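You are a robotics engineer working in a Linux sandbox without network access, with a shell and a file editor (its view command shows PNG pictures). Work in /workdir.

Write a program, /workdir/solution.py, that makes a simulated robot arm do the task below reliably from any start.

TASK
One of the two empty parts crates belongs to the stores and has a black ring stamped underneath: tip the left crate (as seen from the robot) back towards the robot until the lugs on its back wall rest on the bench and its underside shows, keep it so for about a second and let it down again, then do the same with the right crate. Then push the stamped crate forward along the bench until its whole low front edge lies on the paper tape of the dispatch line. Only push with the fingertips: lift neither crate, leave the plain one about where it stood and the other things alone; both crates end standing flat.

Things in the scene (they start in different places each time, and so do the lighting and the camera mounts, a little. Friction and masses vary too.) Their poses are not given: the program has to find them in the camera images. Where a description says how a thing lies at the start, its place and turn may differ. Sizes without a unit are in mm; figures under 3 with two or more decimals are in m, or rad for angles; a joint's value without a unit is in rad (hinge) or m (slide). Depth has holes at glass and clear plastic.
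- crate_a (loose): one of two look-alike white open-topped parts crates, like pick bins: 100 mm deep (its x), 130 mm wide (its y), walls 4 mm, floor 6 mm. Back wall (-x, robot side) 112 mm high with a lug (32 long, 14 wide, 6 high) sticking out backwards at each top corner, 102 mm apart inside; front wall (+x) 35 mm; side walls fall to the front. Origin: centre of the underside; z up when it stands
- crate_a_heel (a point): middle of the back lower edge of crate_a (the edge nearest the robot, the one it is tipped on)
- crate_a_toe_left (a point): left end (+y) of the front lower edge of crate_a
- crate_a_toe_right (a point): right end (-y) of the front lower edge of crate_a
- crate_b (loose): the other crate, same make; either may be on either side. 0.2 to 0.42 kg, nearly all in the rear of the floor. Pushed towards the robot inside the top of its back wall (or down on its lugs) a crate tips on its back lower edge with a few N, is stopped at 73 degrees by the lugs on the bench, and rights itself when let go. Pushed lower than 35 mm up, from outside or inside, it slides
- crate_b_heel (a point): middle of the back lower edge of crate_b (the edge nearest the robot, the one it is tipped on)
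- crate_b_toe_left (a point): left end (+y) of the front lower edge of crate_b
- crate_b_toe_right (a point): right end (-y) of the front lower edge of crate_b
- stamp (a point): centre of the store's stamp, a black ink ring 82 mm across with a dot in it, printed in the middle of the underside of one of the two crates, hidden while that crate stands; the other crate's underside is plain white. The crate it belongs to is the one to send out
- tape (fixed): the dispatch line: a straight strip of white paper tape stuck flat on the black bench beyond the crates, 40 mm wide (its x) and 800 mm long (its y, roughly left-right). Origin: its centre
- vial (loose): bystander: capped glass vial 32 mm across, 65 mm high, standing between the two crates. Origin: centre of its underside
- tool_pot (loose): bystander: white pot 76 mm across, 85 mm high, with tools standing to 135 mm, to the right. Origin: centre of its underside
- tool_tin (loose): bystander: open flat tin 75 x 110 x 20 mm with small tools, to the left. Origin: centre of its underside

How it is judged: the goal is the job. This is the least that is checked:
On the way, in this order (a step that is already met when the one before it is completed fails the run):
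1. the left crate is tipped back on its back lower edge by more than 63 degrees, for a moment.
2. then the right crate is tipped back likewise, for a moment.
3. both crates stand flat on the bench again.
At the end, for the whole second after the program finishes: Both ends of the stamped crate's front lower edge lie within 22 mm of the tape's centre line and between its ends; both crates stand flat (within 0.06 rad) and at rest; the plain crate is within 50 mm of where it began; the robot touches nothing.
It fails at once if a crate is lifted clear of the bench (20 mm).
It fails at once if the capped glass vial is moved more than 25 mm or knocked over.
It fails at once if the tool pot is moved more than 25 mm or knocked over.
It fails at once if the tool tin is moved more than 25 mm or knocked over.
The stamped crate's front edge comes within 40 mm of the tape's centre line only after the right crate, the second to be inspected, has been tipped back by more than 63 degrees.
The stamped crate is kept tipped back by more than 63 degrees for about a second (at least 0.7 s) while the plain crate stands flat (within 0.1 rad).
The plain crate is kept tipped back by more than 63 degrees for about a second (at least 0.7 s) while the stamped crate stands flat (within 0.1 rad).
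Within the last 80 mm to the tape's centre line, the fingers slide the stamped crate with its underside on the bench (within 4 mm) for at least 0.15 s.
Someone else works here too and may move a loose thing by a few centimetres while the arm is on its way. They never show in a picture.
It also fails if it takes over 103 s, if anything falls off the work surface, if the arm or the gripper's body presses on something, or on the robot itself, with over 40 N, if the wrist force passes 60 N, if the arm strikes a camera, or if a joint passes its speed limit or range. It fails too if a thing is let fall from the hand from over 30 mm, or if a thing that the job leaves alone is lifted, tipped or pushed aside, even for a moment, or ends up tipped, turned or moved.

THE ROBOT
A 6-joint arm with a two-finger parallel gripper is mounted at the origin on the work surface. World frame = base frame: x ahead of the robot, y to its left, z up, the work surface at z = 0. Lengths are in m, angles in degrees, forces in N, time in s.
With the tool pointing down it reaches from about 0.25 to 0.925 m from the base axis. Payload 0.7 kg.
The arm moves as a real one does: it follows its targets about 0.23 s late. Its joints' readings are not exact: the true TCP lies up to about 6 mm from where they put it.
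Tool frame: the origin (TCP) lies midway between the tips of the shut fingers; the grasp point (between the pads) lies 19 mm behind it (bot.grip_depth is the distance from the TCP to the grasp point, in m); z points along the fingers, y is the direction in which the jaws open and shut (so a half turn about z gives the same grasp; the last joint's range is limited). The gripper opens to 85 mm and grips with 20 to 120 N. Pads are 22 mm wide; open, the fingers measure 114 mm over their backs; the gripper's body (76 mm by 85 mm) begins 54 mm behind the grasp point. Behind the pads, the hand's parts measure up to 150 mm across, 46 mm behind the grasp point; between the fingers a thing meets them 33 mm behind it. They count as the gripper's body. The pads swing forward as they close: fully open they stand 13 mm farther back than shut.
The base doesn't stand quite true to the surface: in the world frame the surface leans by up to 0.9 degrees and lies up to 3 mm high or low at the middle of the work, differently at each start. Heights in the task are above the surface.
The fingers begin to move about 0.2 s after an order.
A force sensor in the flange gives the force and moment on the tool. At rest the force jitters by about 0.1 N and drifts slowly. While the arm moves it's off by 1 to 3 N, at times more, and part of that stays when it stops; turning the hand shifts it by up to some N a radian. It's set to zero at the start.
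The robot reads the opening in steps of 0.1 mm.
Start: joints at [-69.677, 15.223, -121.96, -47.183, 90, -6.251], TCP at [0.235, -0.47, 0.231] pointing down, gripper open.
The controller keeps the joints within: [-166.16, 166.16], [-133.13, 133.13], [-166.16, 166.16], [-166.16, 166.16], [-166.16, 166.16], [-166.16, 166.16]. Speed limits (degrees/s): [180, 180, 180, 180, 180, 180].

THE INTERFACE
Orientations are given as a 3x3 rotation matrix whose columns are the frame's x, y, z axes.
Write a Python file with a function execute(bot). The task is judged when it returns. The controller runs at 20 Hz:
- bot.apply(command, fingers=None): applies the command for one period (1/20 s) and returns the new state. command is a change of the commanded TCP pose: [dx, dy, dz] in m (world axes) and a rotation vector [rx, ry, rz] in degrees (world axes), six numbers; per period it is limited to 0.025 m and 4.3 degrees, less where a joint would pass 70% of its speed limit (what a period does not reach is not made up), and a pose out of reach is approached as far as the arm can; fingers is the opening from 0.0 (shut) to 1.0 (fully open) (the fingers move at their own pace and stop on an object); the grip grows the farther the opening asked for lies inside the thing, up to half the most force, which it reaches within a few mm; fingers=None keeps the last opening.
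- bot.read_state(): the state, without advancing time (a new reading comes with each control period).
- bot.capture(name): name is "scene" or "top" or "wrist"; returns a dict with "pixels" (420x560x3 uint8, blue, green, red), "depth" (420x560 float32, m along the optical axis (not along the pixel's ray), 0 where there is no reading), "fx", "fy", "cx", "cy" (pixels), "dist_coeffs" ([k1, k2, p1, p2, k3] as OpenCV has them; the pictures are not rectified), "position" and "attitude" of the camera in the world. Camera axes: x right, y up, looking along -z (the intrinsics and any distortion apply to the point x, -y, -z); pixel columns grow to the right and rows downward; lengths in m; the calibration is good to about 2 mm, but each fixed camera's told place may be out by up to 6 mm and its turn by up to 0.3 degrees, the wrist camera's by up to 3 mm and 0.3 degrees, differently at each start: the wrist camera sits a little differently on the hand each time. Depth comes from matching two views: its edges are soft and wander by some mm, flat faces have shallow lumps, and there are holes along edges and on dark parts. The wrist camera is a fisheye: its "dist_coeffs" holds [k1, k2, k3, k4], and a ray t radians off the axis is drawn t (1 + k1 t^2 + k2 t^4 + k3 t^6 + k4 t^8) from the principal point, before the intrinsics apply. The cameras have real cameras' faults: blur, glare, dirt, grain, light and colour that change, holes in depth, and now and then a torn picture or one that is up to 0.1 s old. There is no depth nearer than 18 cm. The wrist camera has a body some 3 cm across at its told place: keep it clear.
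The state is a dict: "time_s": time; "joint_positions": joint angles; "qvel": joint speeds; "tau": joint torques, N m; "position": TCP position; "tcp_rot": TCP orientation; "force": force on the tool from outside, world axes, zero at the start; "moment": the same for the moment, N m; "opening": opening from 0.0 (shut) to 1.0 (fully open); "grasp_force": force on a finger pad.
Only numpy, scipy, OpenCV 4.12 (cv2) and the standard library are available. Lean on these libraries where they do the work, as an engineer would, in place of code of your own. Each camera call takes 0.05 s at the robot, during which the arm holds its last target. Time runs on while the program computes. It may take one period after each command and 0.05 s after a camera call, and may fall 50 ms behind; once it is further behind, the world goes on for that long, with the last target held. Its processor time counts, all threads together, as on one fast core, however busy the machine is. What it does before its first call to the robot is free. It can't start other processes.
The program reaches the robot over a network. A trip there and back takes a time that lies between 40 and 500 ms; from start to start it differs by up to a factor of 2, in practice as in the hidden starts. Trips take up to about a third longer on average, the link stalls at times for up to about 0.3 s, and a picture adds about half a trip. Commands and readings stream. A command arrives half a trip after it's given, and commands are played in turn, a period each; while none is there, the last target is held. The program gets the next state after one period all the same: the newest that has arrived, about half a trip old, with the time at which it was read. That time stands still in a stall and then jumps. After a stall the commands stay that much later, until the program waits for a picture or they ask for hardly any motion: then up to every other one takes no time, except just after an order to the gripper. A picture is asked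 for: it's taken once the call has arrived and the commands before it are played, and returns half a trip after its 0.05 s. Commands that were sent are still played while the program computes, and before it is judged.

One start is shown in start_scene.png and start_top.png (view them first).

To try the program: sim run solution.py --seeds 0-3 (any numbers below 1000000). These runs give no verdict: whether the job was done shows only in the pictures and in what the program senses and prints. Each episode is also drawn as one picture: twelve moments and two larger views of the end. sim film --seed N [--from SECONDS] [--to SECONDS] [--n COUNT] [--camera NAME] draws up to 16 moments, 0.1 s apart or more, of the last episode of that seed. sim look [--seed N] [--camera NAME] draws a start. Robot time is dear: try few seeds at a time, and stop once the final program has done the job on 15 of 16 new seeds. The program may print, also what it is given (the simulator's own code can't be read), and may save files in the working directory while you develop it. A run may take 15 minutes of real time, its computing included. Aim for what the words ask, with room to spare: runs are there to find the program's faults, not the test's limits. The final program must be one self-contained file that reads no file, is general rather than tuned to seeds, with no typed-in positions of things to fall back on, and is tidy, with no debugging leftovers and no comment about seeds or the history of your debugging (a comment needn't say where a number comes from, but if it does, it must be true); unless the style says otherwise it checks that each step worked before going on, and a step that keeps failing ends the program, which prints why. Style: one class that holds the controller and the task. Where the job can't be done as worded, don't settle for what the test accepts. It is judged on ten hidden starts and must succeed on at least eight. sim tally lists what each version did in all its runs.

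View /workdir/start_scene.png

View /workdir/start_top.png

```bash
cd /workdir; ls -la; sim --help; sim run --help; sim film --help; sim look --help; nproc; python3 -V
```

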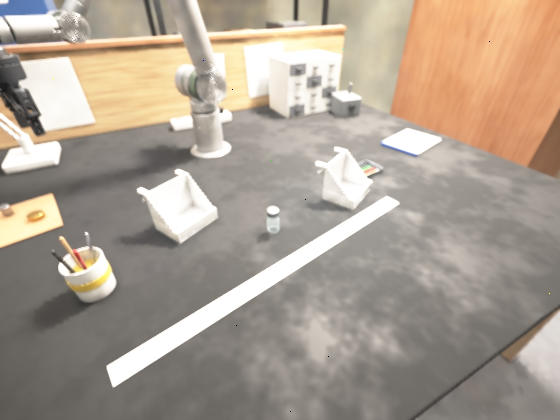

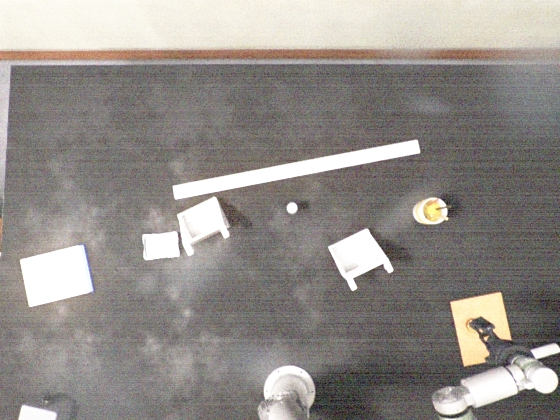

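```text
total 664
drwxr-xr-x  3 agent agent   4096 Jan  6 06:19 .
drwxr-xr-x 23 root  root    4096 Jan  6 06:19 ..
drwxr-xr-x  2 agent agent   4096 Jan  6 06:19 pics
-rw-r--r--  1 agent agent 220686 Jan  1  1970 start_scene.png
-rw-r--r--  1 agent agent 444413 Jan  1  1970 start_top.png
usage: sim [-h] {run,look,film,tally} ...

positional arguments:
  {run,look,film,tally}

options:
  -h, --help            show this help message and exit
usage: sim run [-h] [--seeds SEEDS] [--film] program

positional arguments:
  program

options:
  -h, --help     show this help message and exit
  --seeds SEEDS
  --film
usage: sim film [-h] [--seed SEED] [--from START] [--to STOP] [--n N]
                [--camera CAMERA]

options:
  -h, --help       show this help message and exit
  --seed SEED
  --from START
  --to STOP
  --n N
  --camera CAMERA
usage: sim look [-h] [--seed SEED] [--camera CAMERA]

options:
  -h, --help       show this help message and exit
  --seed SEED
  --camera CAMERA
4
Python 3.13.15
```

```bash
cd /workdir; for s in 1 2 3; do sim look --seed $s --camera top; done; sim look --seed 1 --camera wrist; sim look --seed 1; ls pics; sim tally; python3 -c "import matplotlib" ; pip list 2>/dev/null
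```

```text
picture: /workdir/pics/look_1.png
picture: /workdir/pics/look_2.png
picture: /workdir/pics/look_3.png
picture: /workdir/pics/look_4.png
picture: /workdir/pics/look_5.png
look_1.png
look_2.png
look_3.png
look_4.png
look_5.png
no runs yet
Traceback (most recent call last):
  File "<string>", line 1, in <module>
    import matplotlib
ModuleNotFoundError: No module named 'matplotlib'
```

```bash
cd /workdir; python3 -c "
import cv2,numpy as np
im=[cv2.imread(f'pics/look_{i}.png') for i in range(1,6)]
print([i.shape for i in im])
im.append(im[-1]*0)
cv2.imwrite('m.png',np.vstack([np.hstack(im[:3]),np.hstack(im[3:])]))"
```

View /workdir/m.png

```text
[(420, 560, 3), (420, 560, 3), (420, 560, 3), (420, 560, 3), (420, 560, 3)]
```

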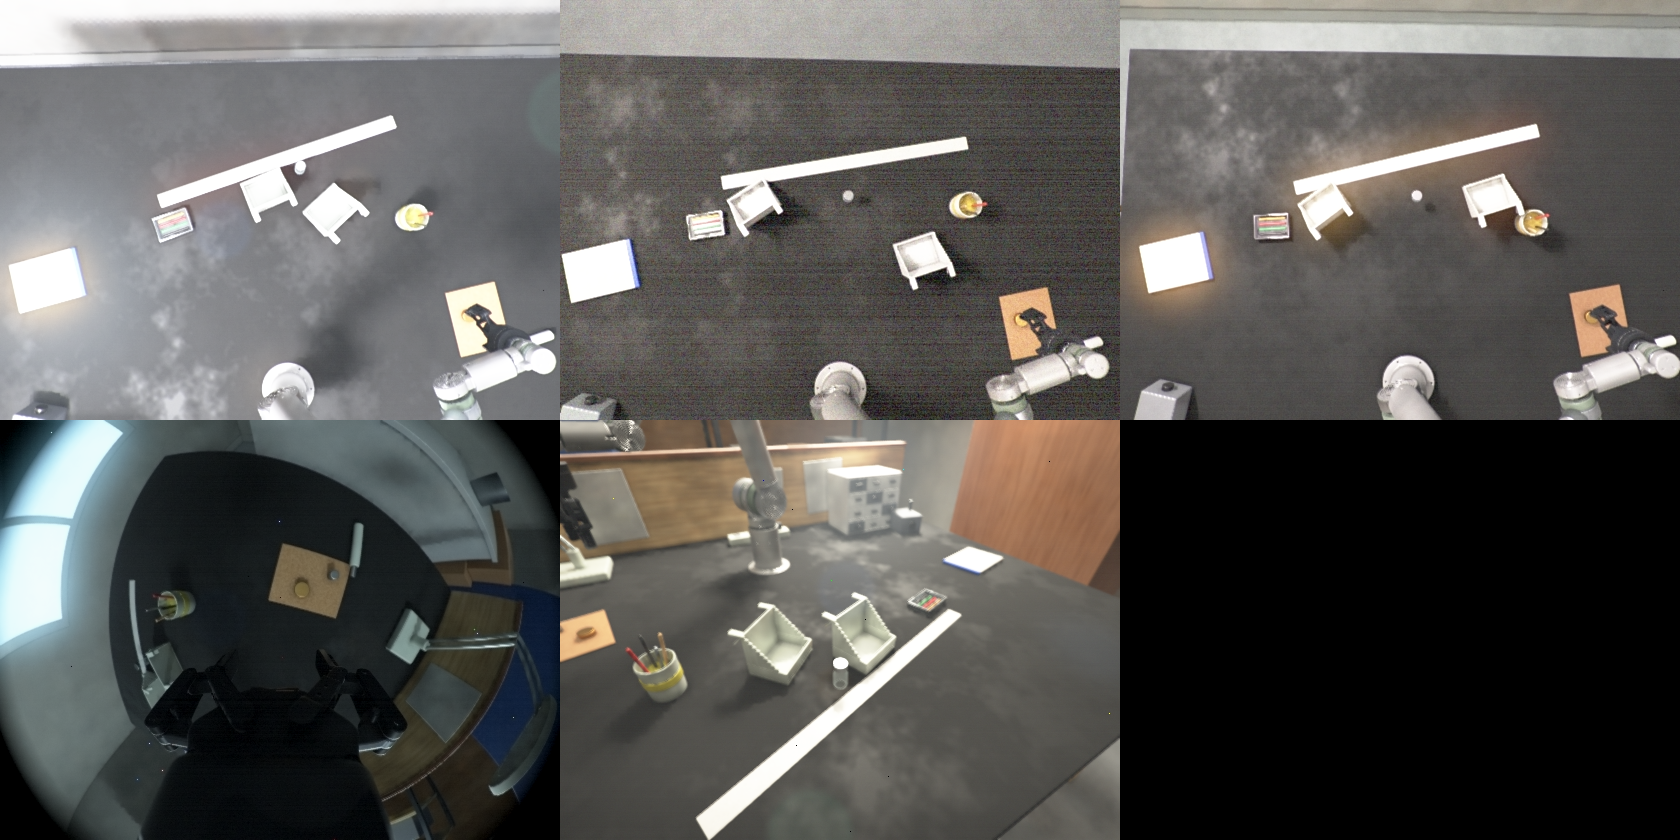

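```bash
cd /workdir; mkdir -p data; cat > probe.py <<'E'
import pickle,os,numpy as np
def execute(bot):
    d={'state':bot.read_state(),'caps':[]}
    for n in ['top','scene','top','scene','top','scene','wrist']:
        c=bot.capture(n); c['name']=n; d['caps'].append(c)
        print(n,round(bot.read_state()['time_s'],2),end=' ')
    k=len(os.listdir('data'))
    pickle.dump(d,open(f'data/p{k}_{os.getpid()}_{int(abs(d["caps"][0]["position"][0])*1e6)}.pkl','wb'))
    print(k,[ (c['name'],np.round(c['position'],3)) for c in d['caps'][:2]])
    print(bot.grip_depth, [x for x in dir(bot) if x[0]!='_'])
E
time sim run probe.py --seeds 0-11; ls -lt data
```

```text
seed 0: ran (2.88 s)
  peaks (forces smoothed over 0.04 s; joint_speed as a share of its limit): {'wrist_N': 0.02, 'joint_speed': 0.0}
  printed:
    top 0.17 scene 0.38 top 0.59 scene 0.82 top 1.03 scene 1.29 wrist 1.51 3 [('top', array([ 0.48 , -0.003,  1.177])), ('scene', array([ 1.077, -0.252,  0.522]))]
    0.0187 ['PlanningError', 'apply', 'capture', 'grip_depth', 'read_state']
seed 1: ran (2.63 s)
  peaks (forces smoothed over 0.04 s; joint_speed as a share of its limit): {'wrist_N': 0.02, 'joint_speed': 0.0}
  printed:
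    top 0.14 scene 0.33 top 0.51 scene 0.69 top 0.88 scene 1.07 wrist 1.27 0 [('top', array([0.477, 0.019, 1.196])), ('scene', array([ 1.085, -0.268,  0.477]))]
    0.0187 ['PlanningError', 'apply', 'capture', 'grip_depth', 'read_state']
seed 2: ran (2.79 s)
  peaks (forces smoothed over 0.04 s; joint_speed as a share of its limit): {'wrist_N': 0.02, 'joint_speed': 0.0}
  printed:
    top 0.23 scene 0.42 top 0.64 scene 0.84 top 1.04 scene 1.24 wrist 1.43 2 [('top', array([0.47 , 0.022, 1.2  ])), ('scene', array([ 1.094, -0.246,  0.506]))]
    0.0187 ['PlanningError', 'apply', 'capture', 'grip_depth', 'read_state']
seed 3: ran (3.05 s)
  peaks (forces smoothed over 0.04 s; joint_speed as a share of its limit): {'wrist_N': 0.02, 'joint_speed': 0.0}
  printed:
    top 0.18 scene 0.41 top 0.69 scene 0.94 top 1.18 scene 1.43 wrist 1.67 1 [('top', array([0.468, 0.013, 1.198])), ('scene', array([ 1.087, -0.259,  0.513]))]
    0.0187 ['PlanningError', 'apply', 'capture', 'grip_depth', 'read_state']
seed 4: ran (2.58 s)
  peaks (forces smoothed over 0.04 s; joint_speed as a share of its limit): {'wrist_N': 0.02, 'joint_speed': 0.0}
  printed:
    top 0.15 scene 0.32 top 0.49 scene 0.69 top 0.9 scene 1.06 wrist 1.23 4 [('top', array([0.473, 0.008, 1.203])), ('scene', array([ 1.097, -0.23 ,  0.507]))]
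    0.0187 ['PlanningError', 'apply', 'capture', 'grip_depth', 'read_state']
seed 5: ran (2.74 s)
  peaks (forces smoothed over 0.04 s; joint_speed as a share of its limit): {'wrist_N': 0.02, 'joint_speed': 0.0}
  printed:
    top 0.12 scene 0.48 top 0.66 scene 0.84 top 1.03 scene 1.23 wrist 1.4 5 [('top', array([0.472, 0.014, 1.186])), ('scene', array([ 1.083, -0.266,  0.503]))]
    0.0187 ['PlanningError', 'apply', 'capture', 'grip_depth', 'read_state']
seed 6: ran (3.51 s)
  peaks (forces smoothed over 0.04 s; joint_speed as a share of its limit): {'wrist_N': 0.02, 'joint_speed': 0.0}
  printed:
    top 0.17 scene 0.51 top 0.78 scene 1.25 top 1.52 scene 1.82 wrist 2.12 7 [('top', array([0.512, 0.   , 1.192])), ('scene', array([ 1.084, -0.254,  0.51 ]))]
    0.0187 ['PlanningError', 'apply', 'capture', 'grip_depth', 'read_state']
seed 7: ran (2.94 s)
  peaks (forces smoothed over 0.04 s; joint_speed as a share of its limit): {'wrist_N': 0.01, 'joint_speed': 0.0}
  printed:
    top 0.17 scene 0.4 top 0.62 scene 0.82 top 1.03 scene 1.25 wrist 1.6 6 [('top', array([ 0.45 , -0.006,  1.18 ])), ('scene', array([ 1.067, -0.27 ,  0.484]))]
    0.0187 ['PlanningError', 'apply', 'capture', 'grip_depth', 'read_state']
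seed 8: ran (2.58 s)
  peaks (forces smoothed over 0.04 s; joint_speed as a share of its limit): {'wrist_N': 0.02, 'joint_speed': 0.0}
  printed:
    top 0.16 scene 0.37 top 0.53 scene 0.71 top 0.87 scene 1.07 wrist 1.23 9 [('top', array([0.5  , 0.028, 1.191])), ('scene', array([ 1.112, -0.247,  0.48 ]))]
    0.0187 ['PlanningError', 'apply', 'capture', 'grip_depth', 'read_state']
seed 9: ran (3.05 s)
  peaks (forces smoothed over 0.04 s; joint_speed as a share of its limit): {'wrist_N': 0.02, 'joint_speed': 0.0}
  printed:
    top 0.19 scene 0.45 top 0.68 scene 0.96 top 1.21 scene 1.44 wrist 1.68 8 [('top', array([0.484, 0.023, 1.2  ])), ('scene', array([ 1.089, -0.238,  0.49 ]))]
    0.0187 ['PlanningError', 'apply', 'capture', 'grip_depth', 'read_state']
seed 10: ran (2.88 s)
  peaks (forces smoothed over 0.04 s; joint_speed as a share of its limit): {'wrist_N': 0.02, 'joint_speed': 0.0}
  printed:
    top 0.15 scene 0.34 top 0.55 scene 0.74 top 1.1 scene 1.34 wrist 1.52 11 [('top', array([5.110e-01, 1.000e-03, 1.208e+00])), ('scene', array([ 1.085, -0.245,  0.501]))]
    0.0187 ['PlanningError', 'apply', 'capture', 'grip_depth', 'read_state']
seed 11: ran (2.73 s)
  peaks (forces smoothed over 0.04 s; joint_speed as a share of its limit): {'wrist_N': 0.02, 'joint_speed': 0.0}
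  printed:
    top 0.14 scene 0.33 top 0.6 scene 0.8 top 1.0 scene 1.21 wrist 1.36 10 [('top', array([0.462, 0.016, 1.203])), ('scene', array([ 1.068, -0.228,  0.508]))]
    0.0187 ['PlanningError', 'apply', 'capture', 'grip_depth', 'read_state']
12 run
total 135120
-rw-r--r-- 1 agent agent 11528400 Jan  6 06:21 p11_4087_510916.pkl
-rw-r--r-- 1 agent agent 11528400 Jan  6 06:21 p10_4090_461744.pkl
-rw-r--r-- 1 agent agent 11528400 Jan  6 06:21 p9_4081_499973.pkl
-rw-r--r-- 1 agent agent 11528400 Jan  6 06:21 p8_4084_484270.pkl
-rw-r--r-- 1 agent agent 11528400 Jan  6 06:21 p7_2643_511648.pkl
-rw-r--r-- 1 agent agent 11528400 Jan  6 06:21 p6_2646_450305.pkl
-rw-r--r-- 1 agent agent 11528400 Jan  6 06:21 p5_2640_472083.pkl
-rw-r--r-- 1 agent agent 11528400 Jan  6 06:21 p4_2637_473444.pkl
-rw-r--r-- 1 agent agent 11528400 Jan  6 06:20 p3_1194_479611.pkl
-rw-r--r-- 1 agent agent 11528400 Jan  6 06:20 p2_1193_470062.pkl
-rw-r--r-- 1 agent agent 11528400 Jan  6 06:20 p1_1195_468395.pkl
-rw-r--r-- 1 agent agent 11528400 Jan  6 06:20 p0_1198_476660.pkl

real	0m53.736s
user	0m0.072s
sys	0m0.013s
```

```bash
cd /workdir/data; for p in 3:0 0:1 2:2 1:3 4:4 5:5 7:6 6:7 9:8 8:9 11:10 10:11; do mv p${p%:*}_* s${p#*:}.pkl; done; cd ..; cat > v.py <<'E'
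import pickle,cv2,numpy as np
np.set_printoptions(precision=4,suppress=True)
D=[pickle.load(open(f'data/s{i}.pkl','rb')) for i in range(12)]
print(D[0]['state'])
for c in D[0]['caps'][:2]+D[0]['caps'][-1:]:
    print({k:v for k,v in c.items() if k not in('pixels','depth')})
c=D[0]['caps'][-1]; s=D[0]['state']; R=np.array(s['tcp_rot'])
print(R.T@(np.array(c['position'])-s['position']),R.T@np.array(c['attitude']))
for k,n in((0,'top'),(1,'scene')):
    im=[d['caps'][k]['pixels'] for d in D]
    cv2.imwrite(f'm_{n}.png',np.vstack([np.hstack(im[i:i+3]) for i in (0,3,6,9)]))
E
python3 v.py
```

View /workdir/m_top.png

View /workdir/m_scene.png

```text
{'time_s': 0.0, 'joint_positions': array([ -69.6776,   15.252 , -121.9861,  -47.1619,   90.0002,   -6.2519]), 'qvel': array([ 0.017 , -0.0056, -0.0277, -0.0322, -0.0362, -0.0102]), 'tau': array([ -0.0649, -16.4738,   9.2697,  -2.5408,  -0.0027,   0.0046]), 'position': array([ 0.2347, -0.4692,  0.2308]), 'tcp_rot': array([[ 0.4474, -0.8944, -0.0005],
       [-0.8944, -0.4474,  0.0012],
       [-0.0013, -0.0001, -1.    ]]), 'force': array([0., 0., 0.]), 'moment': array([-0.0001, -0.0011,  0.0006]), 'grasp_force': 0.0, 'opening': 0.9998360655737705}
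{'fx': 378.23625, 'fy': 377.85125, 'cx': 281.32, 'cy': 210.3925, 'dist_coeffs': array([-0.0533,  0.0613,  0.0001,  0.0002, -0.0203]), 'position': array([ 0.4796, -0.0027,  1.177 ]), 'attitude': array([[-0.0074,  0.998 , -0.063 ],
       [-1.    , -0.0077, -0.0057],
       [-0.0061,  0.063 ,  0.998 ]]), 'name': 'top'}
{'fx': 290.6166666666667, 'fy': 290.6166666666667, 'cx': 279.5, 'cy': 209.5, 'dist_coeffs': array([0.0016, 0.    , 0.    , 0.    , 0.    ]), 'position': array([ 1.0766, -0.2516,  0.5222]), 'attitude': array([[ 0.4396, -0.571 ,  0.6933],
       [ 0.8981,  0.2697, -0.3473],
       [ 0.0113,  0.7754,  0.6314]]), 'name': 'scene'}
{'fx': 133.4375, 'fy': 133.17499999999998, 'cx': 280.375, 'cy': 207.44375, 'dist_coeffs': array([ 0.1013, -0.0175,  0.    ,  0.    ]), 'position': array([ 0.2636, -0.531 ,  0.3725]), 'attitude': array([[-0.8945,  0.4305,  0.1209],
       [-0.4472, -0.8605, -0.2443],
       [-0.0012, -0.2725,  0.9621]]), 'name': 'wrist'}
[ 0.068   0.0018 -0.1418] [[-0.0002  0.9625  0.2713]
 [ 1.     -0.0001  0.001 ]
 [ 0.001   0.2713 -0.9625]]
```

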